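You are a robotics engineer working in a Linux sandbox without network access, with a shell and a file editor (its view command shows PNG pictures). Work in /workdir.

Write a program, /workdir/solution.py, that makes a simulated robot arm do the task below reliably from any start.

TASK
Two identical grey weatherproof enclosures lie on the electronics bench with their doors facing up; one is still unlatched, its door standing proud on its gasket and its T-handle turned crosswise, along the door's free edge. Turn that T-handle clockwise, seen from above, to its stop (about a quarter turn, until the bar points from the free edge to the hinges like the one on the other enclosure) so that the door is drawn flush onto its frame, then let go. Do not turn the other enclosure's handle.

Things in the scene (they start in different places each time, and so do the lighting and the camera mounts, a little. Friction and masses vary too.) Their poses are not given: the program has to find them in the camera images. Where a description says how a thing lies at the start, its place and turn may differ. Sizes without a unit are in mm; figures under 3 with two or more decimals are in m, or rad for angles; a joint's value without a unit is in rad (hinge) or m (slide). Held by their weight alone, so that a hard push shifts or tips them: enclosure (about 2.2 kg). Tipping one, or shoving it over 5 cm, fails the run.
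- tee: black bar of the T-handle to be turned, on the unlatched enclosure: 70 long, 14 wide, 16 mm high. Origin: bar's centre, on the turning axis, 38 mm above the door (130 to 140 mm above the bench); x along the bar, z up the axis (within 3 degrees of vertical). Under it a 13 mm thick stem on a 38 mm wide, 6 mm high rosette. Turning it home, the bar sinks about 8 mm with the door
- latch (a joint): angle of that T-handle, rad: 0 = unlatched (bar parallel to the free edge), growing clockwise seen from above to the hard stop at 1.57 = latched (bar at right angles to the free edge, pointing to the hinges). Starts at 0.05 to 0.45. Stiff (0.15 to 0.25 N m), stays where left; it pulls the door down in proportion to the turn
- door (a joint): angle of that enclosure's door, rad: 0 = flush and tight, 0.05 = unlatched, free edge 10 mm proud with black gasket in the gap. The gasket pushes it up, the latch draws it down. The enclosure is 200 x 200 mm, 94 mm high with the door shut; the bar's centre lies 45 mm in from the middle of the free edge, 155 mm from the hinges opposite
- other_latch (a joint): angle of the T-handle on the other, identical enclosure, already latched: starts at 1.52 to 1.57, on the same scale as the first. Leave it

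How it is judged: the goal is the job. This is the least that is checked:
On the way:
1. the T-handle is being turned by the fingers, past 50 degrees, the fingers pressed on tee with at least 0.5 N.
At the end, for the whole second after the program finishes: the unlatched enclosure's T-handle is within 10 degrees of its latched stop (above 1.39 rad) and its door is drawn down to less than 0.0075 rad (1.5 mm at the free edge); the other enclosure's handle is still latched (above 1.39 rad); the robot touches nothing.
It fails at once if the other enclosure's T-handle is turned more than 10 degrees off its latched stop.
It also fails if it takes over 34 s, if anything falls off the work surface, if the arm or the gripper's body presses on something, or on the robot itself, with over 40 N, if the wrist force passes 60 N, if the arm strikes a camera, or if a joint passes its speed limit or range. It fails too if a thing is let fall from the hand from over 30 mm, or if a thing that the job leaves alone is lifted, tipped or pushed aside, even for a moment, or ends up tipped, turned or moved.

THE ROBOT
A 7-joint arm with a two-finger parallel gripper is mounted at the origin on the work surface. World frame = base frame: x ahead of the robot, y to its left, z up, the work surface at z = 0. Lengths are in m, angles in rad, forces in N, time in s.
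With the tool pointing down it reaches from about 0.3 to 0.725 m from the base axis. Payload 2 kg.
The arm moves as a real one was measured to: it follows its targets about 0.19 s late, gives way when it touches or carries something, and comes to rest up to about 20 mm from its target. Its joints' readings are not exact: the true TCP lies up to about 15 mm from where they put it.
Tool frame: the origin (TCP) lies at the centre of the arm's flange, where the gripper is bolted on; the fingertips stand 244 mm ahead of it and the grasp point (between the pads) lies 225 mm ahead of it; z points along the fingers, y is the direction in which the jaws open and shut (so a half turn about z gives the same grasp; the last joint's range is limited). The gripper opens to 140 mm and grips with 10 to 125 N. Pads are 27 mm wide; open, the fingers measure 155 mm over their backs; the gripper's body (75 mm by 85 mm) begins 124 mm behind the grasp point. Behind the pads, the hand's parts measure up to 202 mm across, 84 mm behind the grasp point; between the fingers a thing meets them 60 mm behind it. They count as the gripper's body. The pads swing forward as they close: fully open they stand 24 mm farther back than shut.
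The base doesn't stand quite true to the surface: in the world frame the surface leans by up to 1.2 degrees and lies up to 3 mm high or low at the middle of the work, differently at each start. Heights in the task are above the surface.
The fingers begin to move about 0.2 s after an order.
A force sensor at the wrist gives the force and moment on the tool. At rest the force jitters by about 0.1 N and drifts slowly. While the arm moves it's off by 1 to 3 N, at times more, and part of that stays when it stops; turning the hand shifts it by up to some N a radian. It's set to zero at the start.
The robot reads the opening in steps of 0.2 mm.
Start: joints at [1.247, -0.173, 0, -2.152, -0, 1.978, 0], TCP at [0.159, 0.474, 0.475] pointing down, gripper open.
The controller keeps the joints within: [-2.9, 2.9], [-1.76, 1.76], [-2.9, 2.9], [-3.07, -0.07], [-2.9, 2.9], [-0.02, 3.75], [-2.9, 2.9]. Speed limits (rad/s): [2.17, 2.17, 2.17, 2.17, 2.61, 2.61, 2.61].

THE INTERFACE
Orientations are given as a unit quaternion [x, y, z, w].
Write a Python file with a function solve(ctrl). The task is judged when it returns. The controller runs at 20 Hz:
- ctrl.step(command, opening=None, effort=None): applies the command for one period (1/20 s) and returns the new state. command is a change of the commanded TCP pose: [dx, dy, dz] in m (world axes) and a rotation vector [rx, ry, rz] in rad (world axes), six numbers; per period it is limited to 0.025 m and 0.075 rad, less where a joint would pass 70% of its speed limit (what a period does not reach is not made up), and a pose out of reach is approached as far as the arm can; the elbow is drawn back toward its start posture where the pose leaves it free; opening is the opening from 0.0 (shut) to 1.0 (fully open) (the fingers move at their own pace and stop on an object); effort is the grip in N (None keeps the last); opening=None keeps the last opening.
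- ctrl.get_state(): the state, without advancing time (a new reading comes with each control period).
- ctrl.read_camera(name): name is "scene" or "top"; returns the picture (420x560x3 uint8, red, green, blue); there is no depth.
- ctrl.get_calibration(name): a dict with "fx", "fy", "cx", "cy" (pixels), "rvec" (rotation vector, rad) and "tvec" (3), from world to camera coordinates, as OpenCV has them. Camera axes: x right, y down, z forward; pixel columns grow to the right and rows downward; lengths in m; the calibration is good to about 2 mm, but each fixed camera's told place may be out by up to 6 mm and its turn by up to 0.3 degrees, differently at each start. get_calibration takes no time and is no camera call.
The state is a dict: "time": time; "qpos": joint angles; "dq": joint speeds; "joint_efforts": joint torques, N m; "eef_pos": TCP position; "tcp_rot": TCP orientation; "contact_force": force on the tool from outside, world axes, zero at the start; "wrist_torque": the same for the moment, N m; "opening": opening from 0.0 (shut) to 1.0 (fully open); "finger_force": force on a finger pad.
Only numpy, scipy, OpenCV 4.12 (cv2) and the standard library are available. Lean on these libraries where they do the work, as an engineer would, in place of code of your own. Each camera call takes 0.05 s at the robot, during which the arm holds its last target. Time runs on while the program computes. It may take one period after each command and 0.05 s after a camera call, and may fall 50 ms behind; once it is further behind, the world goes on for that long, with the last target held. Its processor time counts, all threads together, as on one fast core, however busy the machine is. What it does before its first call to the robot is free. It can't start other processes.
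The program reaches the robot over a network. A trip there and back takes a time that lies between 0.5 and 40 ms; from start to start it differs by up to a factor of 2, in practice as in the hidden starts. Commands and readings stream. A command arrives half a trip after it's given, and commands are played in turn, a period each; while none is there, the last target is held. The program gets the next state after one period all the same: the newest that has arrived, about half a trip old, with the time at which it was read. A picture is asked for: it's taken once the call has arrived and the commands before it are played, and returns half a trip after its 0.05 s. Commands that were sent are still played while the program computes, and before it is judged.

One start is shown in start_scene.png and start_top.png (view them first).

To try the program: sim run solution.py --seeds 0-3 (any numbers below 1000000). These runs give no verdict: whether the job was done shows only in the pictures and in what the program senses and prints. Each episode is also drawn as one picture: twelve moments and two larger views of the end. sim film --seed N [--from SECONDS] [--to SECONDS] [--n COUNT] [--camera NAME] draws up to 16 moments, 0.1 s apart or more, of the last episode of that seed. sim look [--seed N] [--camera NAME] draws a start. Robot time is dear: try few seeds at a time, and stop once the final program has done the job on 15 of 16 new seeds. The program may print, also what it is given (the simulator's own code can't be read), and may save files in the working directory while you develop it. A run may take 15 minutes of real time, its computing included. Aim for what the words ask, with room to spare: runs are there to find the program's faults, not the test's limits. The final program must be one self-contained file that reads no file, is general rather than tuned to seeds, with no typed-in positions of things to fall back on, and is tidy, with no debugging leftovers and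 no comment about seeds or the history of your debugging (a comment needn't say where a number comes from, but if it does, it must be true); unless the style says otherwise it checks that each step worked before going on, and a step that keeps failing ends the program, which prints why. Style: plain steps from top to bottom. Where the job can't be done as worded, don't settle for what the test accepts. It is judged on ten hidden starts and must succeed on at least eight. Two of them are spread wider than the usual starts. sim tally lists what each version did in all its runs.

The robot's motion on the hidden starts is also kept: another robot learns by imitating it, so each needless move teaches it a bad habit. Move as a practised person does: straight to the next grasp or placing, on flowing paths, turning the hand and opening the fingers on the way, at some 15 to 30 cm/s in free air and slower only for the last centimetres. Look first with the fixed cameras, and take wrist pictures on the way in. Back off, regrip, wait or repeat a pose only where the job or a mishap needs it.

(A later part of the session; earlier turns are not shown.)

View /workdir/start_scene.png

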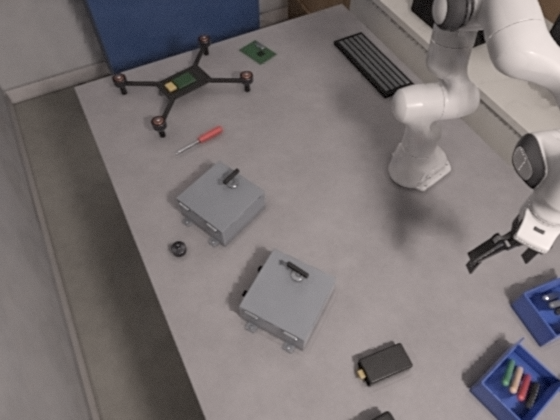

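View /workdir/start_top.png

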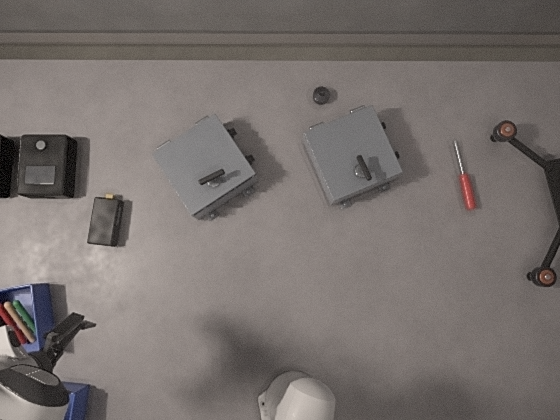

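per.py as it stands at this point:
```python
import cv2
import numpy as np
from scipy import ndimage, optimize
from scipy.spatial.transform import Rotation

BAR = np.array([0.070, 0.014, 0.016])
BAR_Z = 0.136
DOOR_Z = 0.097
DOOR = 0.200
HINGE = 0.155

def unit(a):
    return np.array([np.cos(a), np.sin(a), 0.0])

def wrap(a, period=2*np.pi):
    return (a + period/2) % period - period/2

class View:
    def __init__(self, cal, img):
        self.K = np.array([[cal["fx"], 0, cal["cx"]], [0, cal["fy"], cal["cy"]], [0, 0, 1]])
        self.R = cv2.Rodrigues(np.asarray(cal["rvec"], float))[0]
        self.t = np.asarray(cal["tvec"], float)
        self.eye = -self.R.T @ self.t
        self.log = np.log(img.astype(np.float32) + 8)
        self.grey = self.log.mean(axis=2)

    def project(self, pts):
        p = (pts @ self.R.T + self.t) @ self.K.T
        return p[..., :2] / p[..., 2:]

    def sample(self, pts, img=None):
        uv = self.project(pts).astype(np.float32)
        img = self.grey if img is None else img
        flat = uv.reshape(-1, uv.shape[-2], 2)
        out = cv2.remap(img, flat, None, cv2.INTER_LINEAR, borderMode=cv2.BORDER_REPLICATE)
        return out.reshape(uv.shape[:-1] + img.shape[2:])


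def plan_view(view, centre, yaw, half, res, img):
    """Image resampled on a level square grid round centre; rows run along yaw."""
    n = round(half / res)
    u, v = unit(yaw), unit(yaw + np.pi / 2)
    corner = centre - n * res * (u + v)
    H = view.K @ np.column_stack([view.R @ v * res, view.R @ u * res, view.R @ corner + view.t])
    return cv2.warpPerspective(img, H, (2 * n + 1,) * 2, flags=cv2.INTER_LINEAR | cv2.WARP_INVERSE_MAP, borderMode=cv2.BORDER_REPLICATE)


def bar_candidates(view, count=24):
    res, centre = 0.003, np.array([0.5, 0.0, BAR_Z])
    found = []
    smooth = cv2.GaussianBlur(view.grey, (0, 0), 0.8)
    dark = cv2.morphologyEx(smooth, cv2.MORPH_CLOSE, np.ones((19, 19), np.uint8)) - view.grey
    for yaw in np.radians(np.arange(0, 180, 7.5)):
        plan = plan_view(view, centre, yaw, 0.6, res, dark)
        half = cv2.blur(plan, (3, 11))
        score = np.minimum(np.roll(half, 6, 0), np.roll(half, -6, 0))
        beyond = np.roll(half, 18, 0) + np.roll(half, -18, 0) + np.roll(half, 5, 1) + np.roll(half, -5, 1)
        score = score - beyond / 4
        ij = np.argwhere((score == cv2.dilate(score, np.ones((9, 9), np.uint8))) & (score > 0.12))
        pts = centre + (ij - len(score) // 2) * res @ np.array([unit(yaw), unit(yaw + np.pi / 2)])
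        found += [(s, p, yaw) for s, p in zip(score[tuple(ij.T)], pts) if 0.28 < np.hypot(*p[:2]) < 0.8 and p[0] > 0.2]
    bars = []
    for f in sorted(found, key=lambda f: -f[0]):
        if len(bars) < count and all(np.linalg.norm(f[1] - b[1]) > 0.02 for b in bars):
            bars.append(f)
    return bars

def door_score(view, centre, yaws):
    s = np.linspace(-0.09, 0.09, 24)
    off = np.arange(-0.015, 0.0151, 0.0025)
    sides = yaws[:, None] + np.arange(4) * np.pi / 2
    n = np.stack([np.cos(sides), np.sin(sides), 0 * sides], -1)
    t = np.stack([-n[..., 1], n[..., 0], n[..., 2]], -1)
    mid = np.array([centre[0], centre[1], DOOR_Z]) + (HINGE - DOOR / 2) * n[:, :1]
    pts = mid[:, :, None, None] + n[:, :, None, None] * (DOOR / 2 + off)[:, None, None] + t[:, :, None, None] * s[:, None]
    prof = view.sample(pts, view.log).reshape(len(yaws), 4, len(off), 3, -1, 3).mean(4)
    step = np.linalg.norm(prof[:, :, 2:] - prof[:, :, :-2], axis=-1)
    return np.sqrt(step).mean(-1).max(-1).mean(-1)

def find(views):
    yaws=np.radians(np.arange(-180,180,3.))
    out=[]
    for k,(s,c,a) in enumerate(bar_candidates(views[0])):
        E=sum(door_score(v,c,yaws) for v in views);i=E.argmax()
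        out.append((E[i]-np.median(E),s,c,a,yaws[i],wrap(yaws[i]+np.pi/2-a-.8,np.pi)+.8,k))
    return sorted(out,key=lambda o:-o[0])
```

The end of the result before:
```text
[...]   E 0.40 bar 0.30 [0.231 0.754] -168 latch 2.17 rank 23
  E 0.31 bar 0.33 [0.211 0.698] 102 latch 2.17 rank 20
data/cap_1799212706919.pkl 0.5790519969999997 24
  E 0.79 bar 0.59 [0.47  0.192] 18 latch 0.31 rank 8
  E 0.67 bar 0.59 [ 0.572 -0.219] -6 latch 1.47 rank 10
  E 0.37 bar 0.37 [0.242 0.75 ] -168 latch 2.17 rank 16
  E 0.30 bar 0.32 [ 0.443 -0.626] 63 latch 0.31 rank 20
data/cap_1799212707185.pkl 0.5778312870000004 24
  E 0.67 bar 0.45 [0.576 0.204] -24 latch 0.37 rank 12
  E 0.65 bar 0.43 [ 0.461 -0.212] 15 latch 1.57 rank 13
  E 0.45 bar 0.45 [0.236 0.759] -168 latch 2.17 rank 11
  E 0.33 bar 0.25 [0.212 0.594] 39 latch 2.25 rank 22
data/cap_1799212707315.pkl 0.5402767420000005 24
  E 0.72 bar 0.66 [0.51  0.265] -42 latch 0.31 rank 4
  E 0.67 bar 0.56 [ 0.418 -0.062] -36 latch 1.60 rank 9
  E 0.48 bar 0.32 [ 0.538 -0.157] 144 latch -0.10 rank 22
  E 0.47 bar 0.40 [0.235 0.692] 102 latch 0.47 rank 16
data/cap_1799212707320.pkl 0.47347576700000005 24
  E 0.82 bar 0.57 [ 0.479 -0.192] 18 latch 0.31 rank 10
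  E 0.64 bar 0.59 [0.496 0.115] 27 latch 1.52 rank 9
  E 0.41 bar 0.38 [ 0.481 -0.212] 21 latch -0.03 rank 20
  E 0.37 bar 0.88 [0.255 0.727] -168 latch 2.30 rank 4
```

```bash
cd /workdir; sed -i 's/ and p\[0\] > 0.2\]/ and p[0] > 0.27]/' per.py; cat per.py > ex1.py; cat >> ex1.py <<'E'
import pickle,time
def solve(ctrl):
    cal={n:ctrl.get_calibration(n) for n in("top","scene")}
    L=[];P=[]
    def pics():
        for n in cal:
            s0=ctrl.get_state();im=ctrl.read_camera(n);P.append((n,im,s0,ctrl.get_state()))
    pics()
    V=[View(cal[n],im) for n,im,_,_ in P]
    D=find(V)[:2];e,s,c,a,y,l,k=min(D,key=lambda d:d[5]);print(c,a,y,l)
    st=ctrl.get_state();cmd=np.r_[st['eef_pos'],Rotation.from_quat(st['tcp_rot']).as_euler('xyz')[2]]
    a=cmd[3]+wrap(a-cmd[3],np.pi)
    def step(t,op=None,eff=None,tag=''):
        nonlocal cmd
        d=t-cmd;s=ctrl.step([*d[:3],0,0,d[3]],op,eff);cmd=t.copy();L.append((tag,cmd.copy(),s));return s
    def move(t,T,op=None,tag='',hold=0):
        s0=cmd.copy();n=int(T*20)
        for i in range(1,n+1+hold):
            u=min(i/n,1);s=step(s0+(t-s0)*(u**3*(10-15*u+6*u*u)),op,tag=tag)
        return s
    hov=np.r_[c[:2],c[2]+0.244+0.05,a]
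    s0=cmd.copy()
    mid=hov+np.r_[0,.12,.02,0]
    move(mid,2.2,0.45,'mid',12);pics()
    s=move(hov,1.0,0.45,'hov',12);pics()
    err=hov[:3]-s['eef_pos'];print('err',err)
    s=move(hov+np.r_[err,0]-[0,0,.055,0],1.0,0.45,'down',12);pics();print(s['eef_pos']-hov[:3],s['contact_force'])
    f0=s['contact_force']
    for i in range(60):
        s=step(cmd-[0,0,.001,0],tag='touch')
        if s['contact_force'][2]-f0[2]>6:break
    print('touch',s['eef_pos'],s['contact_force'])
    s=move(cmd+[0,0,.03,0],.6,0.45,'up',8)
    for i in range(30): s=step(cmd,0,10,'close')
    pics();print(s)
    s=move(cmd-[0,0,0,1.57-l-.1],3,None,'turn',10);pics();print(s)
    s=move(cmd,.8,.45,'open');move(cmd+[0,0,.08,0],.8,tag='away',hold=6);pics()
    pickle.dump(dict(cal=cal,L=L,P=P,D=D,c=c),open("/workdir/data/ex_%d.pkl"%int(c[1]*1000),"wb"))
E
sim run ex1.py --seeds 0-1; ls data pics
```

```text
seed 0: ran (18.44 s, 0.61 s of it while the program computed)
  peaks (forces smoothed over 0.04 s; joint_speed as a share of its limit): {'wrist_N': 8.76, 'joint_speed': 0.25}
  printed:
    [0.45333095 0.23758788 0.136     ] 0.7853981633974483 -0.3665191429188092 0.418879020478639
    err [-0.00373237 -0.00462388  0.00338037]
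    [-0.00453739 -0.00293328 -0.05179184] [ 0.80723617 -0.13957126  0.24024831]
    touch [0.44841857 0.23438125 0.35359088] [-1.05710199 -1.47971316  7.07276825]
    {'time': 11.4167, 'qpos': array([ 0.52346435, -0.03748339, -0.04445554, -2.30100932, -0.00572792,
            2.26994804, -0.28798568]), 'dq': array([-0.00629728,  0.00045568,  0.00367016, -0.00047649,  0.00091731,
            0.00032395, -0.00089237]), 'joint_efforts': array([ -1.20948931, -30.9803606 ,   1.09472891,  23.643535  ,
             0.59261495,   1.89022876,  -0.45858952]), 'eef_pos': array([0.45043345, 0.2337307 , 0.36369875]), 'tcp_rot': array([0.92666272, 0.37587783, 0.00330972, 0.00105433]), 'contact_force': array([ 2.23607191, -0.60134848, -1.8125359 ]), 'wrist_torque': array([ 0.05824905, -0.28729873,  0.00965293]), 'finger_force': 12.193655390292406, 'opening': 0.09934285714285714}
    {'time': 15.025, 'qpos': array([ 0.49536938, -0.02821296, -0.01299395, -2.30100962, -0.00553918,
            2.269951  ,  0.7155265 ]), 'dq': array([-3.67641243e-04, -4.75548564e-05,  3.32713378e-04, -1.53277890e-03,
           -1.18958477e-03,  5.32771844e-04, -1.23241458e-03]), 'joint_efforts': array([ -2.29886086, -32.53759743,  -0.21931149,  24.49224873,
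             1.06662226,   2.22275482,   0.75295202]), 'eef_pos': array([0.44986082, 0.23539676, 0.359011  ]), 'tcp_rot': array([ 9.93416310e-01, -1.14535006e-01, -8.55142067e-05,  2.39998125e-03]), 'contact_force': array([ 3.66477056, -0.49565484, -8.10555188]), 'wrist_torque': array([ 0.85350149, -0.71038776,  0.18681806]), 'finger_force': 10.820571184158325, 'opening': 0.09934285714285714}
seed 1: ran (18.12 s, 0.62 s of it while the program computed)
  peaks (forces smoothed over 0.04 s; joint_speed as a share of its limit): {'wrist_N': 7.95, 'joint_speed': 0.49}
  printed:
    [ 0.434 -0.231  0.136] 1.5707963267948966 0.10471975511965978 0.1047197551196597
    err [ 0.01242475 -0.01924801  0.00213782]
    [ 0.00304038 -0.00154217 -0.05429952] [ 0.82819764  0.82102596 -0.02049225]
    touch [ 0.4395131  -0.23381541  0.35166889] [-0.78171009  1.79198084  9.18726513]
    {'time': 11.1, 'qpos': array([-0.39629276, -0.06818838, -0.09097197, -2.32179047, -0.02611498,
            2.25686895, -2.03051422]), 'dq': array([-2.60019771e-02,  2.75652949e-03,  2.40737313e-02,  3.49357732e-04,
            5.13277449e-03, -8.02392886e-05, -2.14192027e-03]), 'joint_efforts': array([ -1.06924662, -29.41044035,   1.33253282,  24.08645375,
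             1.27222988,   2.01489551,  -0.49564479]), 'eef_pos': array([ 0.44063447, -0.23441356,  0.36878128]), 'tcp_rot': array([ 0.71090775,  0.70324859, -0.00621538,  0.00360008]), 'contact_force': array([ 1.96735024, -0.23534351, -3.5954538 ]), 'wrist_torque': array([-0.20991878, -0.28400553,  0.04828979]), 'finger_force': 11.571589516679524, 'opening': 0.10097142857142857}
    {'time': 14.7083, 'qpos': array([-0.47693263, -0.05762929, -0.01436237, -2.32177407, -0.01001572,
            2.25687117, -0.72639413]), 'dq': array([ 2.29156575e-03, -2.03024432e-04, -3.01154608e-05,  1.76602462e-03,
            3.25958060e-04, -3.06362813e-03,  1.84823368e-03]), 'joint_efforts': array([ -1.32312275, -31.27942837,   0.7775139 ,  25.06536078,
             1.4024388 ,   2.38753603,   0.75835336]), 'eef_pos': array([ 0.44024097, -0.23587425,  0.36365282]), 'tcp_rot': array([ 9.92706142e-01,  1.20454881e-01, -4.95749166e-03,  7.48916253e-04]), 'contact_force': array([-0.03776047, -0.52792394, -7.78802205]), 'wrist_torque': array([-0.38831837, -0.47668772,  0.2301052 ]), 'finger_force': 10.175786465406418, 'opening': 0.10097142857142857}
seed 0 drawn, picture: /workdir/pics/film_14_0.png
seed 1 drawn, picture: /workdir/pics/film_14_1.png
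2 run
data:
cap_1799212645879.pkl
cap_1799212645922.pkl
cap_1799212645931.pkl
cap_1799212645991.pkl
cap_1799212704168.pkl
cap_1799212704569.pkl
cap_1799212704574.pkl
cap_1799212704583.pkl
cap_1799212706919.pkl
cap_1799212707185.pkl
cap_1799212707315.pkl
cap_1799212707320.pkl
ex_-231.pkl
ex_237.pkl

pics:
film_14_0.png
film_14_1.png
look_1.png
```

```bash
cd /workdir; cat > /tmp/v.py <<'E'
import pickle,sys;sys.path.insert(0,'/workdir')
from per import *
rows=[]
for f in('data/ex_237.pkl','data/ex_-231.pkl'):
    d=pickle.load(open(f,'rb'))
    for cam in('top','scene'):
        r=[]
        for n,im,s0,s1 in d['P'][:10]:
            if n!=cam:continue
            v=View(d['cal'][n],im);R=Rotation.from_quat(s1['tcp_rot']).as_matrix()
            tip=s1['eef_pos']+R[:,2]*.2;uv=v.project(tip)
            c=cv2.getRectSubPix(im,(100,100),tuple(map(float,uv)));c=cv2.resize(c,None,fx=4,fy=4,interpolation=cv2.INTER_CUBIC)
            for sg in(-1,1):
                for x in(-.0135,.0135):
                    p=v.project(s1['eef_pos']+R@[x,sg*s1['opening']*.07,.24])
                    cv2.circle(c,tuple(((p-uv)*4+199.5).astype(int)),2,(255,0,0),-1)
            r.append(c[...,::-1])
        rows.append(np.hstack(r))
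cv2.imwrite('/tmp/a.png',np.vstack(rows))
E
python3 /tmp/v.py
```

View /tmp/a.png

View /workdir/pics/film_14_0.png

```bash
cd /workdir; cat > /tmp/l.py <<'E'
import pickle,sys;sys.path.insert(0,'/workdir')
from per import *
np.set_printoptions(precision=2,suppress=True,linewidth=200,floatmode='fixed',sign=' ')
d=pickle.load(open(sys.argv[1],'rb'))
for i,(tag,c,s) in enumerate(d['L']):
    if i%3 and tag!='touch':continue
    e=Rotation.from_quat(s['tcp_rot']).as_euler('xyz');R=Rotation.from_quat(s['tcp_rot']).as_matrix()
    print(tag,'%.2f'%s['time'],c[:3]*1e3,(s['eef_pos']-c[:3])*1e3,'yaw %.3f %.3f'%(c[3],e[2]-c[3]),'tilt',R[:2,2]*240,'F',s['contact_force'],s['wrist_torque'],'%.1f %.1f'%(s['opening']*140,s['finger_force']))
E
python3 /tmp/l.py data/ex_-231.pkl
```

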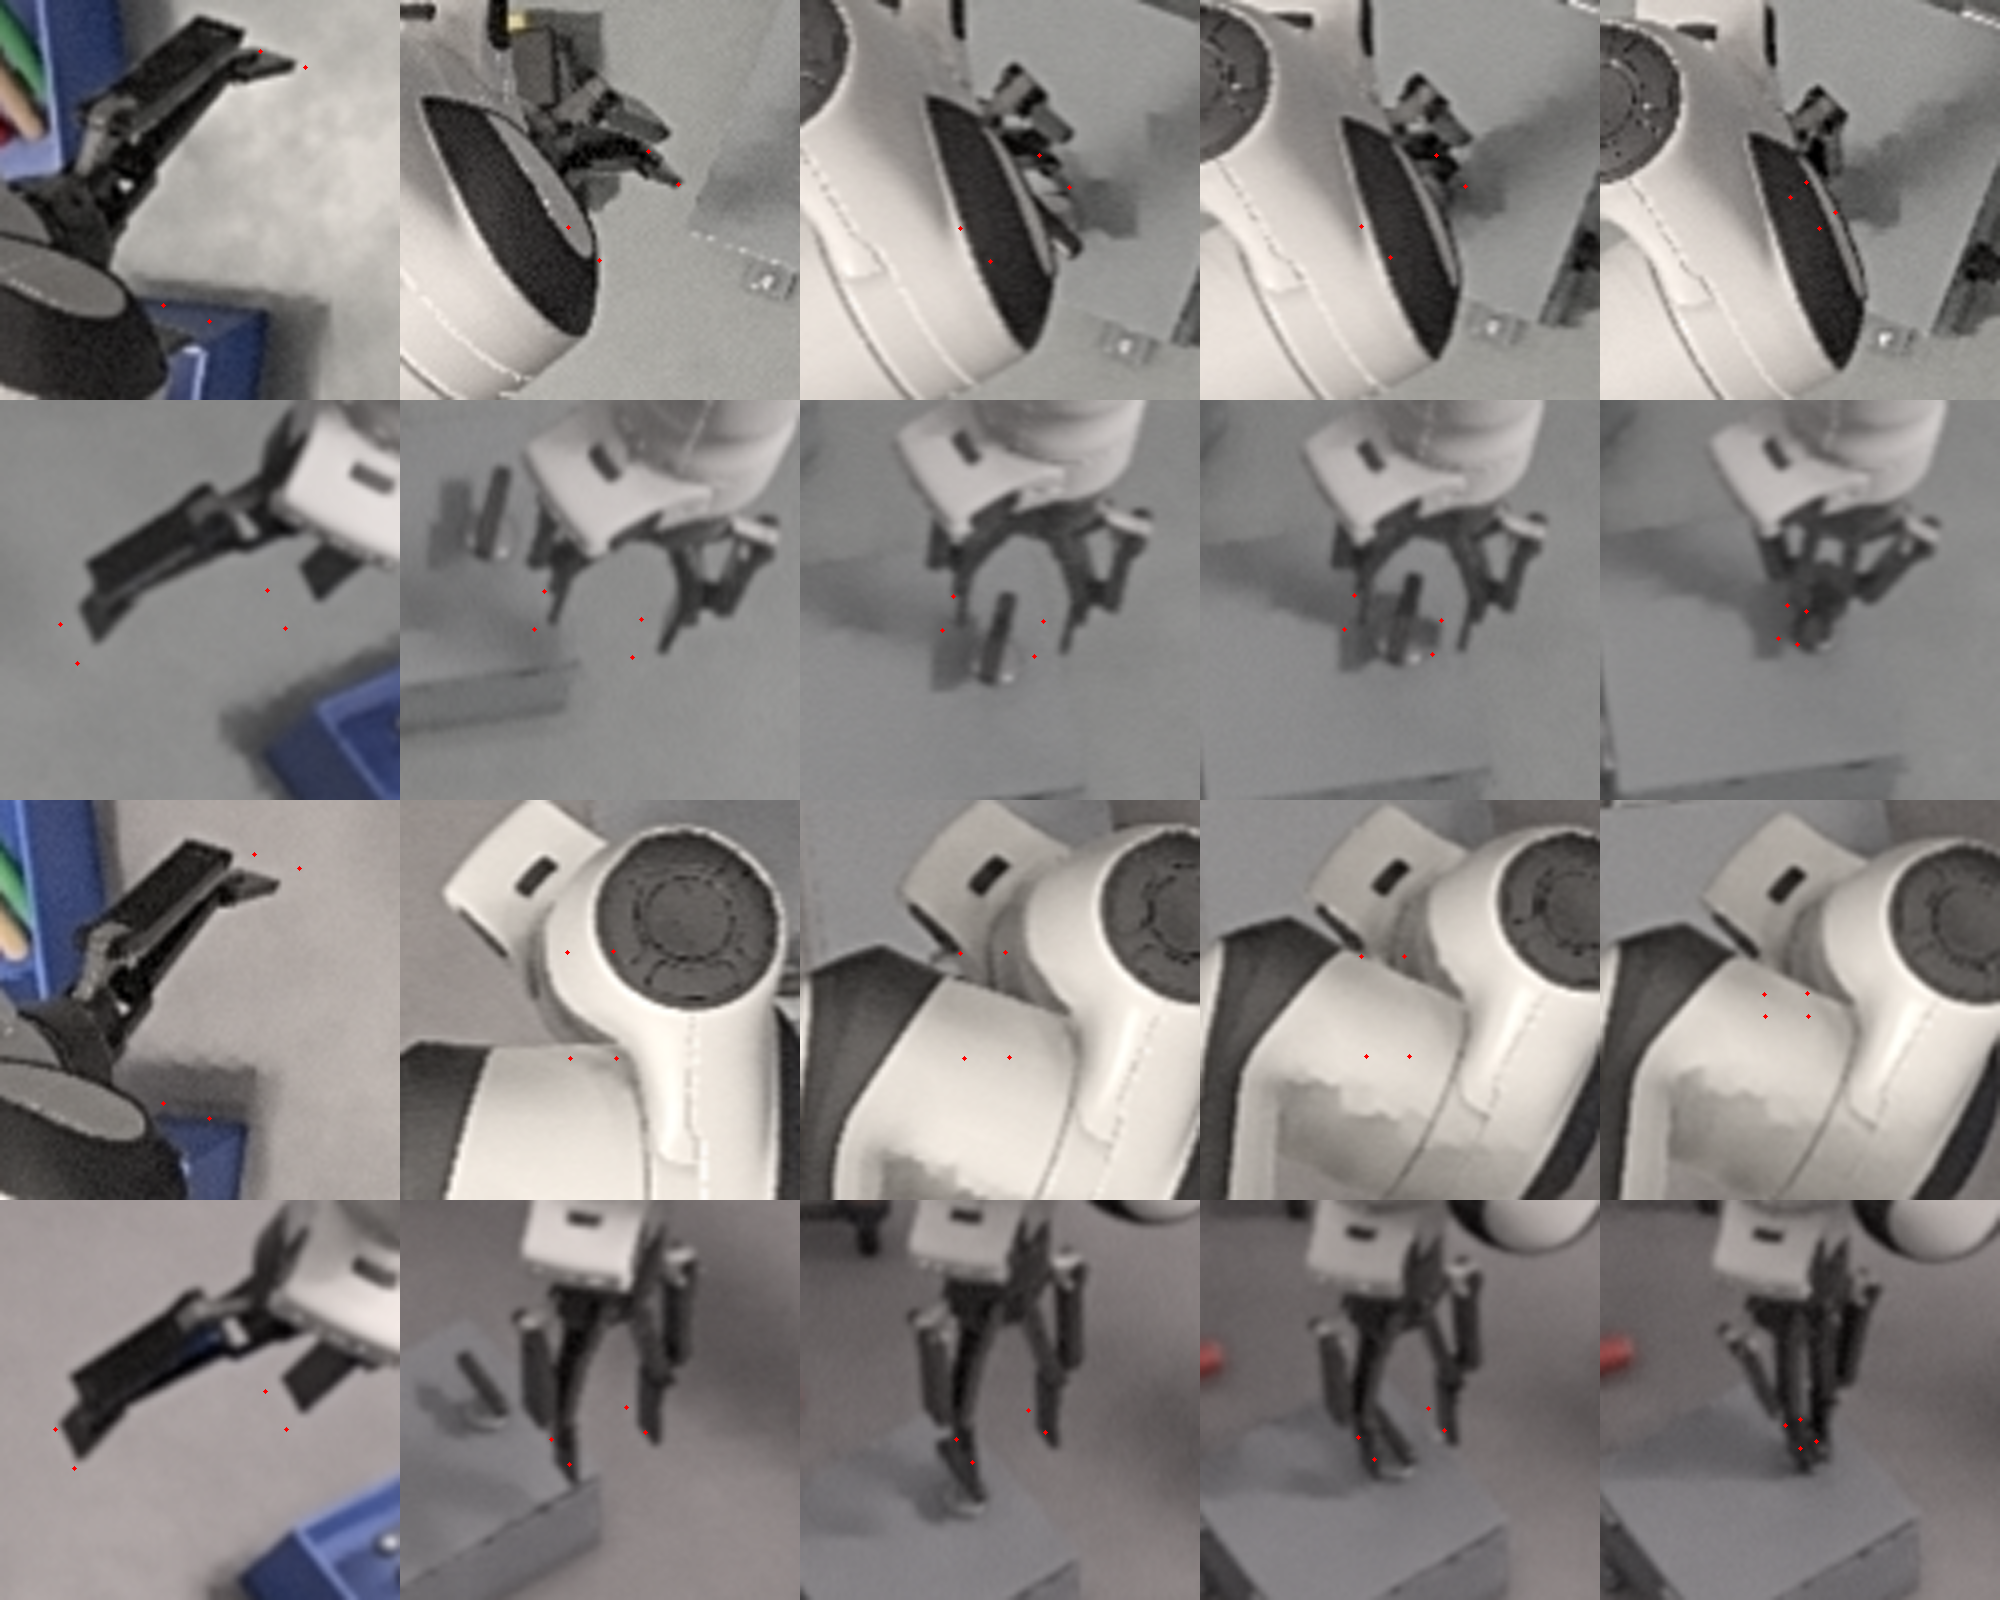

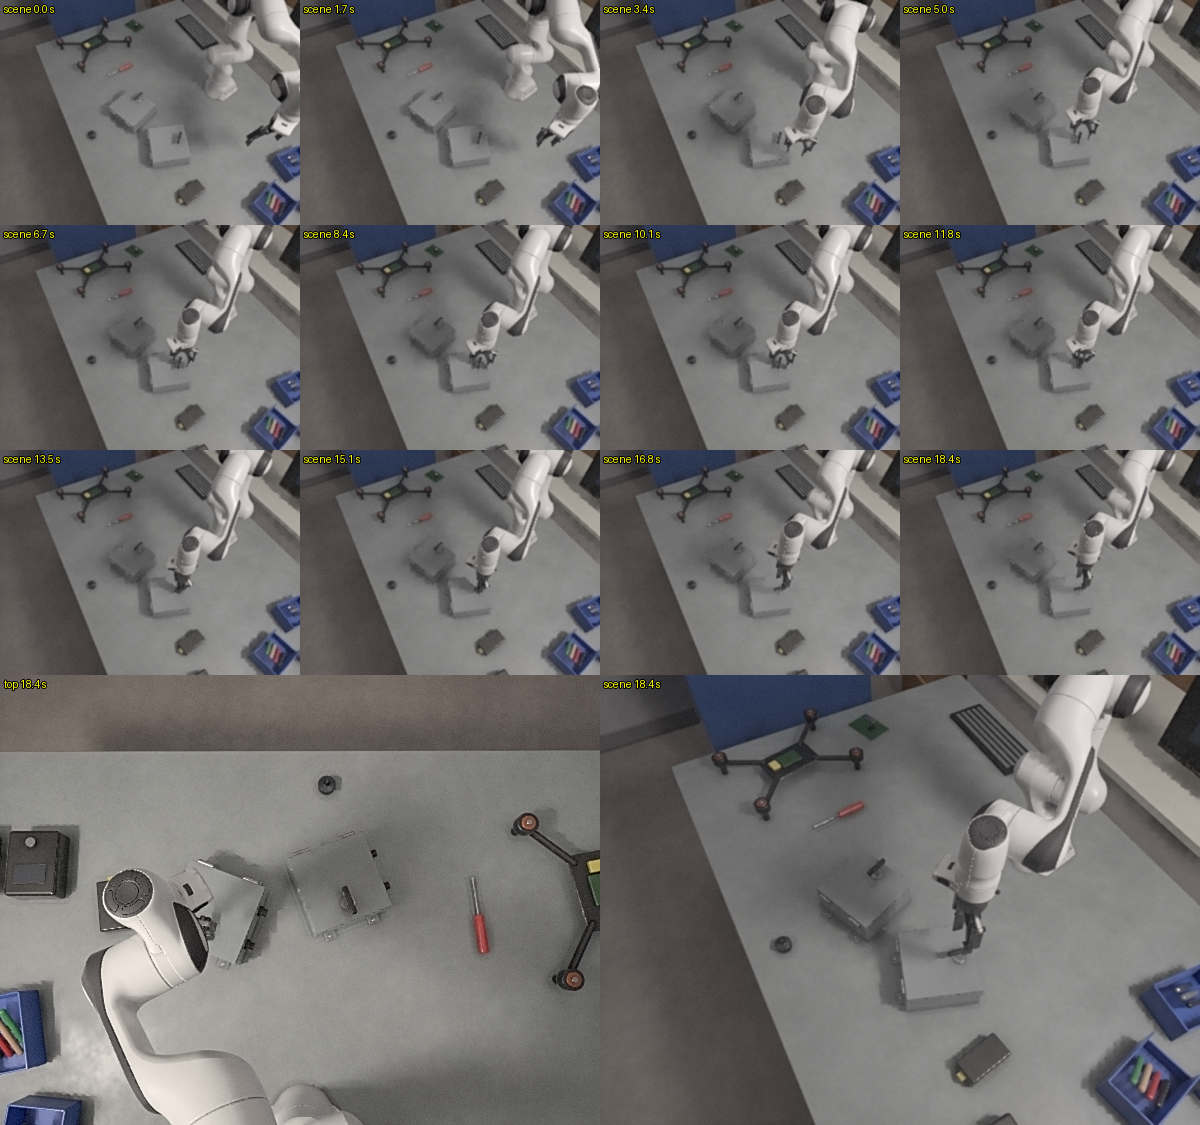

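```text
mid 0.78 [ 159.20  474.18  473.25] [-0.04  0.07 -0.00] yaw 1.247 -0.000 tilt [-0.28 -0.82] F [-0.05  0.06  0.03] [ 0.00 -0.00 -0.00] 140.0 0.0
mid 0.93 [ 160.96  470.43  473.10] [-1.81  3.82  0.14] yaw 1.249 -0.002 tilt [-0.28 -0.83] F [-0.14  0.23 -0.01] [ 0.00 -0.00 -0.00] 140.0 0.0
mid 1.08 [ 167.76  455.95  472.53] [-8.18 17.87  0.03] yaw 1.257 -0.011 tilt [-0.43 -1.14] F [-0.48  0.43  0.34] [ 0.06  0.04  0.00] 105.1 0.0
mid 1.23 [ 181.43  426.84  471.37] [-16.96  41.77  -2.25] yaw 1.273 -0.029 tilt [-1.53 -2.70] F [-0.99  1.74 -0.07] [ 0.17  0.07 -0.00] 67.7 0.0
mid 1.38 [ 202.35  382.30  469.60] [-24.07  67.10  -3.59] yaw 1.298 -0.044 tilt [-3.20 -4.11] F [-0.26  2.26  0.27] [ 0.22  0.11 -0.00] 62.9 0.0
mid 1.53 [ 229.72  324.01  467.29] [-27.00  87.93  -1.93] yaw 1.330 -0.056 tilt [-2.98 -4.52] F [-1.01  2.45  0.19] [ 0.21  0.08  0.00] 62.9 0.0
mid 1.68 [ 261.88  255.52  464.56] [-26.90 101.19   0.87] yaw 1.368 -0.068 tilt [-1.84 -4.10] F [-0.74  1.72  0.04] [ 0.18  0.03  0.00] 62.9 0.0
mid 1.83 [ 296.58  181.63  461.63] [-26.26 105.45   3.23] yaw 1.409 -0.077 tilt [-1.76 -4.19] F [ 0.32  1.20  1.52] [ 0.07 -0.04  0.00] 62.9 0.0
mid 1.98 [ 331.29  107.73  458.69] [-28.51 104.64   4.39] yaw 1.450 -0.080 tilt [-2.08 -2.78] F [ 0.09  0.27  0.49] [-0.01 -0.06  0.00] 62.9 0.0
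mid 2.13 [ 363.45   39.24  455.97] [-32.44 100.20   4.19] yaw 1.488 -0.076 tilt [-1.52 -0.25] F [-0.86  1.71 -0.33] [-0.05 -0.03 -0.00] 62.9 0.0
mid 2.28 [390.82 -19.05 453.65] [-35.35  88.80   1.63] yaw 1.520 -0.067 tilt [-1.49  2.08] F [ 1.39  0.38  0.69] [-0.13 -0.06  0.01] 62.9 0.0
mid 2.43 [411.74 -63.59 451.88] [-38.34  71.30  -0.68] yaw 1.545 -0.055 tilt [-2.77  5.41] F [-0.15 -1.28 -0.49] [-0.23 -0.03  0.00] 62.9 0.0
mid 2.58 [425.41 -92.70 450.73] [-35.96  52.29   0.22] yaw 1.561 -0.044 tilt [-1.38  9.17] F [ 0.79  0.12 -0.11] [-0.25 -0.05  0.00] 62.9 0.0
mid 2.73 [ 432.21 -107.18  450.15] [-28.67  34.53   0.30] yaw 1.569 -0.030 tilt [ 0.02  6.77] F [ 0.41 -0.96  0.22] [-0.28 -0.08  0.01] 62.9 0.0
mid 2.88 [ 433.97 -110.93  450.00] [-20.48  22.18  -0.69] yaw 1.571 -0.019 tilt [-0.46  3.69] F [ 0.24  0.19  0.30] [-0.17 -0.05  0.00] 62.9 0.0
mid 3.03 [ 434.00 -111.00  450.00] [-14.77  16.29  -2.51] yaw 1.571 -0.014 tilt [-1.76  2.72] F [ 1.12  0.31 -0.01] [-0.13 -0.07  0.00] 62.9 0.0
mid 3.18 [ 434.00 -111.00  450.00] [-12.92  16.36  -3.01] yaw 1.571 -0.012 tilt [-2.55  1.87] F [ 0.54  0.89  0.01] [-0.07 -0.05 -0.00] 62.9 0.0
mid 3.33 [ 434.00 -111.00  450.00] [-12.59  17.22  -2.62] yaw 1.571 -0.012 tilt [-2.79  1.40] F [ 0.37  0.82 -0.07] [-0.05 -0.04 -0.01] 62.9 0.0
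mid 3.48 [ 434.00 -111.00  450.00] [-12.57  17.15  -2.04] yaw 1.571 -0.012 tilt [-2.82  1.19] F [ 0.51  0.91  0.14] [-0.05 -0.04 -0.00] 62.9 0.0
hov 3.74 [ 434.00 -112.03  449.83] [-12.38  17.76  -1.68] yaw 1.571 -0.012 tilt [-3.06  0.54] F [ 0.67  0.99 -0.27] [-0.07 -0.04 -0.01] 62.9 0.0
hov 3.89 [ 434.00 -123.42  447.93] [-12.22  28.46  -0.05] yaw 1.571 -0.012 tilt [-3.16  0.50] F [ 0.44  1.44 -0.06] [ 0.02 -0.04 -0.00] 62.9 0.0
hov 4.04 [ 434.00 -149.09  443.65] [-12.58  46.64   2.78] yaw 1.571 -0.010 tilt [-2.86  0.41] F [ 0.40  2.50  0.02] [ 0.10 -0.05 -0.01] 62.9 0.0
hov 4.19 [ 434.00 -182.18  438.14] [-13.69  59.13   4.76] yaw 1.571 -0.009 tilt [-2.47  0.25] F [ 0.23  1.05 -0.09] [ 0.04 -0.03 -0.00] 62.9 0.0
hov 4.34 [ 434.00 -211.43  433.26] [-14.93  57.96   5.16] yaw 1.571 -0.010 tilt [-1.96  0.52] F [ 0.48  0.75  0.15] [-0.04 -0.03 -0.00] 62.9 0.0
hov 4.49 [ 434.00 -227.81  430.53] [-16.12  42.84   2.97] yaw 1.571 -0.012 tilt [-1.73  1.21] F [ 0.59  0.27  0.23] [-0.18 -0.02 -0.01] 62.9 0.0
hov 4.64 [ 434.00 -231.00  430.00] [-16.13  25.03  -0.26] yaw 1.571 -0.014 tilt [-2.21  1.30] F [ 0.82 -0.60  0.25] [-0.19 -0.02  0.00] 62.9 0.0
hov 4.79 [ 434.00 -231.00  430.00] [-14.80  17.14  -2.50] yaw 1.571 -0.015 tilt [-3.04  1.31] F [ 0.44  0.10  0.08] [-0.16 -0.03  0.00] 62.9 0.0
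hov 4.94 [ 434.00 -231.00  430.00] [-13.14  17.76  -2.78] yaw 1.571 -0.014 tilt [-3.56  0.99] F [ 0.85  0.58  0.15] [-0.07 -0.05 -0.01] 62.9 0.0
hov 5.09 [ 434.00 -231.00  430.00] [-12.36  19.21  -2.45] yaw 1.571 -0.012 tilt [-3.70  0.77] F [ 0.44  0.60  0.27] [-0.05 -0.05 -0.01] 62.9 0.0
hov 5.24 [ 434.00 -231.00  430.00] [-12.42  19.25  -2.14] yaw 1.571 -0.012 tilt [-3.73  0.69] F [ 0.38  0.77  0.23] [-0.06 -0.04  0.00] 62.9 0.0
down 5.50 [ 434.33 -231.51  428.59] [-12.97  19.22  -0.73] yaw 1.571 -0.013 tilt [-3.87  0.51] F [ 0.49  0.43  0.32] [-0.06 -0.04 -0.00] 62.9 0.0
down 5.65 [ 436.03 -234.14  421.38] [-14.32  21.57   6.01] yaw 1.571 -0.013 tilt [-3.63  0.54] F [ 0.20  0.76  0.14] [-0.04 -0.03 -0.00] 62.9 0.0
down 5.80 [ 439.06 -238.83  408.49] [-15.83  24.18  15.38] yaw 1.571 -0.013 tilt [-2.99  0.50] F [ 0.41  0.64  0.57] [-0.03 -0.01 -0.01] 62.9 0.0
down 5.95 [ 442.48 -244.14  393.92] [-16.00  24.98  20.71] yaw 1.571 -0.013 tilt [-2.62  0.38] F [-0.23  0.93  0.18] [-0.05 -0.02  0.01] 62.9 0.0
down 6.10 [ 445.14 -248.26  382.61] [-14.42  23.45  18.05] yaw 1.571 -0.013 tilt [-3.08  0.16] F [ 0.31  0.85  0.08] [-0.08 -0.05  0.00] 62.9 0.0
down 6.25 [ 446.32 -250.08  377.59] [-11.90  20.54   8.94] yaw 1.571 -0.013 tilt [-4.22 -0.11] F [ 0.50  0.95  0.10] [-0.09 -0.06  0.01] 62.9 0.0
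down 6.40 [ 446.42 -250.25  377.14] [-9.92 18.19  0.25] yaw 1.571 -0.013 tilt [-5.38 -0.32] F [ 0.36  0.66 -0.15] [-0.08 -0.06  0.00] 62.9 0.0
down 6.55 [ 446.42 -250.25  377.14] [-9.36 17.70 -2.14] yaw 1.571 -0.013 tilt [-5.76 -0.39] F [ 0.93  0.63 -0.27] [-0.06 -0.07 -0.01] 62.9 0.0
down 6.70 [ 446.42 -250.25  377.14] [-9.33 17.73 -1.84] yaw 1.571 -0.013 tilt [-5.55 -0.42] F [ 0.63  0.52  0.04] [-0.05 -0.05 -0.01] 62.9 0.0
down 6.85 [ 446.42 -250.25  377.14] [-9.36 17.72 -1.59] yaw 1.571 -0.013 tilt [-5.44 -0.44] F [ 0.79  0.74  0.08] [-0.06 -0.06 -0.00] 62.9 0.0
touch 7.10 [ 446.42 -250.25  376.14] [-9.42 17.68 -0.26] yaw 1.571 -0.013 tilt [-5.30 -0.49] F [ 0.89  0.55  0.01] [-0.05 -0.06 -0.01] 62.9 0.0
touch 7.15 [ 446.42 -250.25  375.14] [-9.44 17.65  0.79] yaw 1.571 -0.013 tilt [-5.29 -0.50] F [ 0.86  0.60  0.23] [-0.07 -0.05 -0.01] 62.9 0.0
touch 7.20 [ 446.42 -250.25  374.14] [-9.45 17.64  1.82] yaw 1.571 -0.013 tilt [-5.26 -0.49] F [ 0.73  0.46  0.05] [-0.06 -0.05 -0.00] 62.9 0.0
touch 7.25 [ 446.42 -250.25  373.14] [-9.43 17.63  2.85] yaw 1.571 -0.013 tilt [-5.20 -0.48] F [ 0.56  0.59  0.18] [-0.06 -0.05 -0.01] 62.9 0.0
touch 7.30 [ 446.42 -250.25  372.14] [-9.35 17.61  3.76] yaw 1.571 -0.013 tilt [-5.11 -0.47] F [ 0.60  0.45  0.00] [-0.06 -0.05 -0.01] 62.9 0.0
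touch 7.35 [ 446.42 -250.25  371.14] [-9.22 17.55  4.49] yaw 1.571 -0.013 tilt [-5.03 -0.48] F [ 0.39  0.32  0.31] [-0.05 -0.05 -0.01] 62.9 0.0
touch 7.40 [ 446.42 -250.25  370.14] [-9.03 17.46  5.02] yaw 1.571 -0.013 tilt [-4.99 -0.51] F [ 0.70  0.39  0.28] [-0.05 -0.05 -0.01] 62.9 0.0
touch 7.45 [ 446.42 -250.25  369.14] [-8.81 17.34  5.37] yaw 1.571 -0.013 tilt [-4.99 -0.53] F [ 0.50  0.57  0.26] [-0.06 -0.04  0.00] 62.9 0.0
touch 7.50 [ 446.42 -250.25  368.14] [-8.56 17.21  5.56] yaw 1.571 -0.013 tilt [-5.02 -0.55] F [ 0.24  0.69  0.52] [-0.06 -0.05 -0.00] 62.9 0.0
touch 7.55 [ 446.42 -250.25  367.14] [-8.28 17.08  5.64] yaw 1.571 -0.013 tilt [-5.08 -0.57] F [ 0.23  0.44  0.19] [-0.06 -0.05  0.00] 62.9 0.0
touch 7.60 [ 446.42 -250.25  366.14] [-8.00 16.93  5.66] yaw 1.571 -0.013 tilt [-5.16 -0.59] F [ 0.51  0.69  0.09] [-0.06 -0.06 -0.01] 62.9 0.0
touch 7.65 [ 446.42 -250.25  365.14] [-7.72 16.79  5.63] yaw 1.571 -0.013 tilt [-5.24 -0.61] F [ 0.66  0.25  0.08] [-0.06 -0.06 -0.01] 62.9 0.0
touch 7.70 [ 446.42 -250.25  364.14] [-7.48 16.69  5.57] yaw 1.571 -0.013 tilt [-5.30 -0.64] F [ 0.73  0.35  0.21] [-0.06 -0.06 -0.00] 62.9 0.0
touch 7.75 [ 446.42 -250.25  363.14] [-7.29 16.61  5.50] yaw 1.571 -0.013 tilt [-5.36 -0.65] F [ 0.74  0.05  0.60] [-0.05 -0.07 -0.01] 62.9 0.0
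touch 7.80 [ 446.42 -250.25  362.14] [-7.16 16.55  5.42] yaw 1.571 -0.013 tilt [-5.42 -0.65] F [ 0.50  0.45  0.78] [-0.06 -0.06 -0.01] 62.9 0.0
touch 7.85 [ 446.42 -250.25  361.14] [-7.08 16.50  5.36] yaw 1.571 -0.013 tilt [-5.46 -0.66] F [ 0.40  0.79  0.25] [-0.06 -0.06 -0.00] 62.9 0.0
touch 7.90 [ 446.42 -250.25  360.14] [-7.02 16.48  5.30] yaw 1.571 -0.013 tilt [-5.50 -0.66] F [ 0.59  0.43  0.14] [-0.06 -0.06 -0.01] 62.9 0.0
touch 7.95 [ 446.42 -250.25  359.14] [-6.98 16.47  5.27] yaw 1.571 -0.013 tilt [-5.51 -0.66] F [ 0.90  0.29  0.38] [-0.05 -0.06 -0.01] 62.9 0.0
touch 8.00 [ 446.42 -250.25  358.14] [-6.97 16.46  5.27] yaw 1.571 -0.013 tilt [-5.53 -0.66] F [ 0.73  0.48  0.51] [-0.06 -0.06 -0.01] 62.9 0.0
touch 8.05 [ 446.42 -250.25  357.14] [-6.96 16.45  5.28] yaw 1.571 -0.013 tilt [-5.53 -0.66] F [ 0.45  0.69  0.16] [-0.05 -0.06 -0.00] 62.9 0.0
touch 8.10 [ 446.42 -250.25  356.14] [-6.96 16.44  5.29] yaw 1.571 -0.013 tilt [-5.54 -0.66] F [ 0.45  0.50  0.53] [-0.05 -0.06 -0.01] 62.9 0.0
touch 8.15 [ 446.42 -250.25  355.14] [-6.96 16.44  5.31] yaw 1.571 -0.013 tilt [-5.53 -0.66] F [ 0.71  0.59  0.54] [-0.06 -0.06 -0.00] 62.9 0.0
touch 8.20 [ 446.42 -250.25  354.14] [-6.97 16.44  5.33] yaw 1.571 -0.013 tilt [-5.53 -0.66] F [ 0.74  0.94  0.10] [-0.06 -0.06 -0.01] 62.9 0.0
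touch 8.25 [ 446.42 -250.25  353.14] [-6.97 16.44  5.34] yaw 1.571 -0.013 tilt [-5.53 -0.66] F [ 0.27  0.73  0.07] [-0.05 -0.06  0.00] 62.9 0.0
touch 8.30 [ 446.42 -250.25  352.14] [-6.97 16.44  5.36] yaw 1.571 -0.013 tilt [-5.53 -0.67] F [ 0.28  0.58  0.50] [-0.05 -0.06 -0.01] 62.9 0.0
touch 8.35 [ 446.42 -250.25  351.14] [-6.96 16.44  5.37] yaw 1.571 -0.013 tilt [-5.53 -0.67] F [ 0.33  0.35  0.17] [-0.06 -0.06 -0.00] 62.9 0.0
touch 8.40 [ 446.42 -250.25  350.14] [-6.96 16.46  5.37] yaw 1.571 -0.013 tilt [-5.54 -0.67] F [ 0.64  0.52  0.36] [-0.06 -0.06 -0.01] 62.9 0.0
touch 8.45 [ 446.42 -250.25  349.14] [-6.96 16.44  5.38] yaw 1.571 -0.013 tilt [-5.54 -0.67] F [ 0.62  0.68 -0.11] [-0.06 -0.05 -0.00] 62.9 0.0
touch 8.50 [ 446.42 -250.25  348.14] [-6.95 16.45  5.38] yaw 1.571 -0.013 tilt [-5.54 -0.67] F [ 0.67  0.56  0.17] [-0.06 -0.06 -0.00] 62.9 0.0
touch 8.55 [ 446.42 -250.25  347.14] [-6.95 16.45  5.36] yaw 1.571 -0.013 tilt [-5.55 -0.67] F [ 0.35  0.76  0.31] [-0.05 -0.06 -0.00] 62.9 0.0
touch 8.60 [ 446.42 -250.25  346.14] [-6.91 16.43  5.53] yaw 1.571 -0.013 tilt [-5.56 -0.69] F [-0.78  1.79  9.19] [ 0.28  0.82 -0.06] 62.9 5.6
up 8.75 [ 446.42 -250.25  349.24] [-6.91 16.47  2.54] yaw 1.571 -0.013 tilt [-5.53 -0.73] F [-0.80  1.29  4.86] [ 0.16  0.60 -0.04] 62.9 2.2
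up 8.90 [ 446.42 -250.25  361.14] [-6.88 16.50 -9.30] yaw 1.571 -0.013 tilt [-5.53 -0.80] F [-0.72  1.35  3.90] [ 0.17  0.49 -0.03] 62.9 1.7
up 9.05 [ 446.42 -250.25  373.03] [ -6.65  16.40 -20.07] yaw 1.571 -0.013 tilt [-5.03 -1.10] F [ 0.52  0.71 -0.71] [-0.04 -0.02 -0.00] 62.9 0.0
up 9.20 [ 446.42 -250.25  376.14] [ -5.37  15.76 -16.61] yaw 1.571 -0.013 tilt [-2.38 -2.26] F [ 0.91  0.70  0.31] [-0.06 -0.06  0.00] 62.9 0.0
up 9.35 [ 446.42 -250.25  376.14] [-5.25 15.60 -9.69] yaw 1.571 -0.013 tilt [-0.73 -2.82] F [ 0.35  0.52  0.49] [-0.05 -0.03  0.00] 62.9 0.0
up 9.50 [ 446.42 -250.25  376.14] [-5.64 15.72 -7.58] yaw 1.571 -0.014 tilt [-0.30 -3.00] F [ 0.55  0.53 -0.03] [-0.04 -0.01 -0.01] 62.9 0.0
close 9.65 [ 446.42 -250.25  376.14] [-5.68 15.76 -7.58] yaw 1.571 -0.014 tilt [-0.43 -3.05] F [ 0.61  0.46 -0.02] [-0.04 -0.01 -0.00] 62.9 0.0
close 9.80 [ 446.42 -250.25  376.14] [-5.69 15.79 -7.57] yaw 1.571 -0.014 tilt [-0.49 -3.13] F [ 0.39  0.46  0.09] [-0.04 -0.02 -0.00] 62.9 0.0
close 9.95 [ 446.42 -250.25  376.14] [-5.70 15.79 -7.55] yaw 1.571 -0.014 tilt [-0.54 -3.21] F [ 0.29  0.52 -0.11] [-0.03 -0.01 -0.00] 28.3 0.0
close 10.10 [ 446.42 -250.25  376.14] [-5.90 15.62 -7.43] yaw 1.571 -0.012 tilt [-0.80 -3.04] F [ 1.53 -0.03 -1.52] [-0.20 -0.17  0.07] 14.1 12.0
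close 10.25 [ 446.42 -250.25  376.14] [-5.86 15.68 -7.40] yaw 1.571 -0.011 tilt [-0.82 -3.13] F [ 1.61 -0.26 -2.35] [-0.22 -0.18  0.06] 14.1 11.8
close 10.40 [ 446.42 -250.25  376.14] [-5.83 15.75 -7.39] yaw 1.571 -0.011 tilt [-0.85 -3.20] F [ 1.73  0.00 -2.82] [-0.21 -0.21  0.06] 14.1 11.7
close 10.55 [ 446.42 -250.25  376.14] [-5.81 15.80 -7.37] yaw 1.571 -0.011 tilt [-0.88 -3.27] F [ 2.00 -0.11 -3.25] [-0.20 -0.25  0.05] 14.1 11.6
close 10.70 [ 446.42 -250.25  376.14] [-5.78 15.84 -7.36] yaw 1.571 -0.011 tilt [-0.90 -3.33] F [ 1.91 -0.18 -3.49] [-0.20 -0.27  0.05] 14.1 11.6
close 10.85 [ 446.42 -250.25  376.14] [-5.78 15.85 -7.35] yaw 1.571 -0.011 tilt [-0.91 -3.33] F [ 1.84 -0.13 -3.73] [-0.21 -0.28  0.05] 14.1 11.6
close 11.00 [ 446.42 -250.25  376.14] [-5.79 15.84 -7.35] yaw 1.571 -0.011 tilt [-0.90 -3.33] F [ 1.91 -0.35 -3.76] [-0.22 -0.28  0.05] 14.1 11.6
turn 11.26 [ 446.42 -250.25  376.14] [-5.80 15.82 -7.35] yaw 1.571 -0.011 tilt [-0.90 -3.32] F [ 2.06 -0.15 -3.64] [-0.21 -0.29  0.05] 14.1 11.6
turn 11.41 [ 446.42 -250.25  376.14] [-5.80 15.82 -7.34] yaw 1.567 -0.007 tilt [-0.90 -3.33] F [ 2.03 -0.28 -3.90] [-0.22 -0.28  0.06] 14.1 11.6
turn 11.56 [ 446.42 -250.25  376.14] [-5.84 15.74 -7.34] yaw 1.553 0.006 tilt [-0.85 -3.24] F [ 2.07 -0.23 -3.74] [-0.23 -0.29  0.07] 14.1 11.7
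turn 11.71 [ 446.42 -250.25  376.14] [-6.02 15.41 -7.34] yaw 1.522 0.034 tilt [-0.68 -2.90] F [ 2.10 -0.24 -3.89] [-0.24 -0.31  0.11] 14.1 12.2
turn 11.86 [ 446.42 -250.25  376.14] [-6.38 14.74 -7.34] yaw 1.473 0.077 tilt [-0.33 -2.20] F [ 2.34 -0.21 -4.20] [-0.27 -0.49  0.19] 14.1 13.1
turn 12.01 [ 446.42 -250.25  376.14] [-6.44 14.60 -7.51] yaw 1.404 0.112 tilt [-0.23 -1.83] F [ 3.51 -0.88 -4.99] [-0.44 -0.76  0.22] 14.1 13.0
turn 12.16 [ 446.42 -250.25  376.14] [-6.22 14.95 -7.79] yaw 1.317 0.140 tilt [-0.37 -1.80] F [ 3.46 -0.27 -5.38] [-0.45 -0.85  0.23] 14.1 12.5
turn 12.31 [ 446.42 -250.25  376.14] [-6.02 15.30 -8.15] yaw 1.214 0.163 tilt [-0.52 -1.73] F [ 3.12 -0.17 -5.27] [-0.43 -0.85  0.25] 14.1 11.8
turn 12.46 [ 446.42 -250.25  376.14] [-5.81 15.64 -8.50] yaw 1.098 0.182 tilt [-0.67 -1.63] F [ 2.82 -0.10 -5.16] [-0.40 -0.87  0.24] 14.1 11.6
turn 12.61 [ 446.42 -250.25  376.14] [-5.66 15.86 -8.92] yaw 0.973 0.195 tilt [-0.82 -1.49] F [ 2.48  0.16 -5.68] [-0.35 -0.79  0.26] 14.1 11.2
turn 12.76 [ 446.42 -250.25  376.14] [-5.56 15.98 -9.36] yaw 0.846 0.202 tilt [-0.99 -1.36] F [ 1.72 -0.41 -5.53] [-0.36 -0.77  0.26] 14.1 11.0
turn 12.91 [ 446.42 -250.25  376.14] [-5.52 15.99 -9.82] yaw 0.720 0.202 tilt [-1.19 -1.27] F [ 2.67 -0.39 -6.79] [-0.36 -0.73  0.26] 14.1 11.0
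turn 13.06 [ 446.42 -250.25  376.14] [ -5.52  15.92 -10.31] yaw 0.600 0.196 tilt [-1.42 -1.20] F [ 1.36 -0.08 -5.99] [-0.31 -0.59  0.25] 14.1 10.7
turn 13.21 [ 446.42 -250.25  376.14] [ -5.57  15.76 -10.77] yaw 0.492 0.183 tilt [-1.64 -1.14] F [ 1.20 -0.17 -5.66] [-0.31 -0.54  0.25] 14.1 10.7
turn 13.36 [ 446.42 -250.25  376.14] [ -5.66  15.53 -11.21] yaw 0.399 0.165 tilt [-1.84 -1.06] F [ 1.28 -0.54 -6.96] [-0.35 -0.56  0.24] 14.1 10.8
turn 13.51 [ 446.42 -250.25  376.14] [ -5.76  15.28 -11.57] yaw 0.324 0.143 tilt [-2.01 -1.01] F [ 0.61 -0.32 -6.72] [-0.36 -0.51  0.24] 14.1 10.7
turn 13.66 [ 446.42 -250.25  376.14] [ -5.88  15.03 -11.90] yaw 0.268 0.119 tilt [-2.14 -0.91] F [ 0.66 -0.45 -7.21] [-0.33 -0.46  0.24] 14.1 10.6
turn 13.81 [ 446.42 -250.25  376.14] [ -5.98  14.80 -12.15] yaw 0.232 0.093 tilt [-2.24 -0.84] F [ 0.54 -0.62 -7.80] [-0.32 -0.43  0.24] 14.1 10.5
turn 13.96 [ 446.42 -250.25  376.14] [ -6.06  14.63 -12.32] yaw 0.212 0.070 tilt [-2.30 -0.77] F [-0.27 -0.13 -7.66] [-0.34 -0.43  0.24] 14.1 10.4
turn 14.11 [ 446.42 -250.25  376.14] [ -6.13  14.50 -12.43] yaw 0.206 0.051 tilt [-2.33 -0.71] F [ 0.02 -0.52 -7.44] [-0.34 -0.44  0.23] 14.1 10.3
turn 14.26 [ 446.42 -250.25  376.14] [ -6.17  14.42 -12.47] yaw 0.206 0.041 tilt [-2.33 -0.67] F [ 0.04 -0.62 -7.35] [-0.35 -0.46  0.23] 14.1 10.2
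turn 14.41 [ 446.42 -250.25  376.14] [ -6.18  14.38 -12.48] yaw 0.206 0.037 tilt [-2.32 -0.64] F [-0.21 -0.36 -7.72] [-0.35 -0.46  0.23] 14.1 10.2
turn 14.56 [ 446.42 -250.25  376.14] [ -6.18  14.38 -12.48] yaw 0.206 0.036 tilt [-2.32 -0.64] F [-0.06 -0.41 -7.73] [-0.37 -0.48  0.22] 14.1 10.2
turn 14.71 [ 446.42 -250.25  376.14] [ -6.18  14.37 -12.49] yaw 0.206 0.036 tilt [-2.32 -0.64] F [-0.04 -0.53 -7.79] [-0.39 -0.48  0.23] 14.1 10.2
open 14.97 [ 446.42 -250.25  376.14] [ -6.19  14.39 -12.49] yaw 0.206 0.036 tilt [-2.32 -0.64] F [-0.05 -0.49 -7.80] [-0.39 -0.48  0.23] 14.1 10.2
open 15.12 [ 446.42 -250.25  376.14] [ -6.11  14.18 -11.12] yaw 0.206 0.031 tilt [-1.62 -0.78] F [-2.12 -0.23  0.16] [-0.03  0.11 -0.01] 36.3 0.0
open 15.27 [ 446.42 -250.25  376.14] [-6.21 13.96 -8.57] yaw 0.206 0.027 tilt [-0.47 -1.25] F [-1.78  0.27 -0.10] [-0.04  0.10  0.01] 62.9 0.0
open 15.42 [ 446.42 -250.25  376.14] [-6.26 13.97 -7.75] yaw 0.206 0.026 tilt [-0.11 -1.41] F [-1.51 -0.09 -0.15] [-0.04  0.11  0.00] 62.9 0.0
open 15.57 [ 446.42 -250.25  376.14] [-6.26 13.98 -7.77] yaw 0.206 0.026 tilt [-0.11 -1.41] F [-1.60 -0.07 -0.31] [-0.04  0.09 -0.00] 62.9 0.0
away 15.72 [ 446.42 -250.25  377.42] [-6.26 13.96 -9.04] yaw 0.206 0.026 tilt [-0.11 -1.41] F [-1.38 -0.08 -0.35] [-0.04  0.10 -0.00] 62.9 0.0
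away 15.87 [ 446.42 -250.25  390.54] [ -6.19  13.94 -21.73] yaw 0.206 0.026 tilt [ 0.05 -1.50] F [-1.89 -0.32 -0.78] [-0.03  0.11 -0.01] 62.9 0.0
away 16.02 [ 446.42 -250.25  416.14] [ -5.65  13.62 -40.34] yaw 0.206 0.026 tilt [-0.38 -1.26] F [-1.85 -0.15 -1.03] [-0.03  0.10 -0.00] 62.9 0.0
away 16.17 [ 446.42 -250.25  441.74] [ -4.65  12.96 -44.98] yaw 0.206 0.025 tilt [-0.71 -1.07] F [-1.78  0.85 -0.53] [-0.04  0.08  0.00] 62.9 0.0
away 16.32 [ 446.42 -250.25  454.85] [ -4.67  12.81 -29.32] yaw 0.206 0.025 tilt [ 0.32 -1.58] F [-0.94  0.34  0.74] [-0.04  0.09 -0.00] 62.9 0.0
away 16.47 [ 446.42 -250.25  456.14] [-5.98 13.42 -9.45] yaw 0.206 0.025 tilt [ 1.86 -2.34] F [-1.74  0.04  0.71] [-0.02  0.11  0.00] 62.9 0.0
away 16.62 [ 446.42 -250.25  456.14] [-6.84 13.86 -3.91] yaw 0.206 0.025 tilt [ 2.25 -2.54] F [-1.69  0.36  0.69] [-0.02  0.13 -0.00] 62.9 0.0
```

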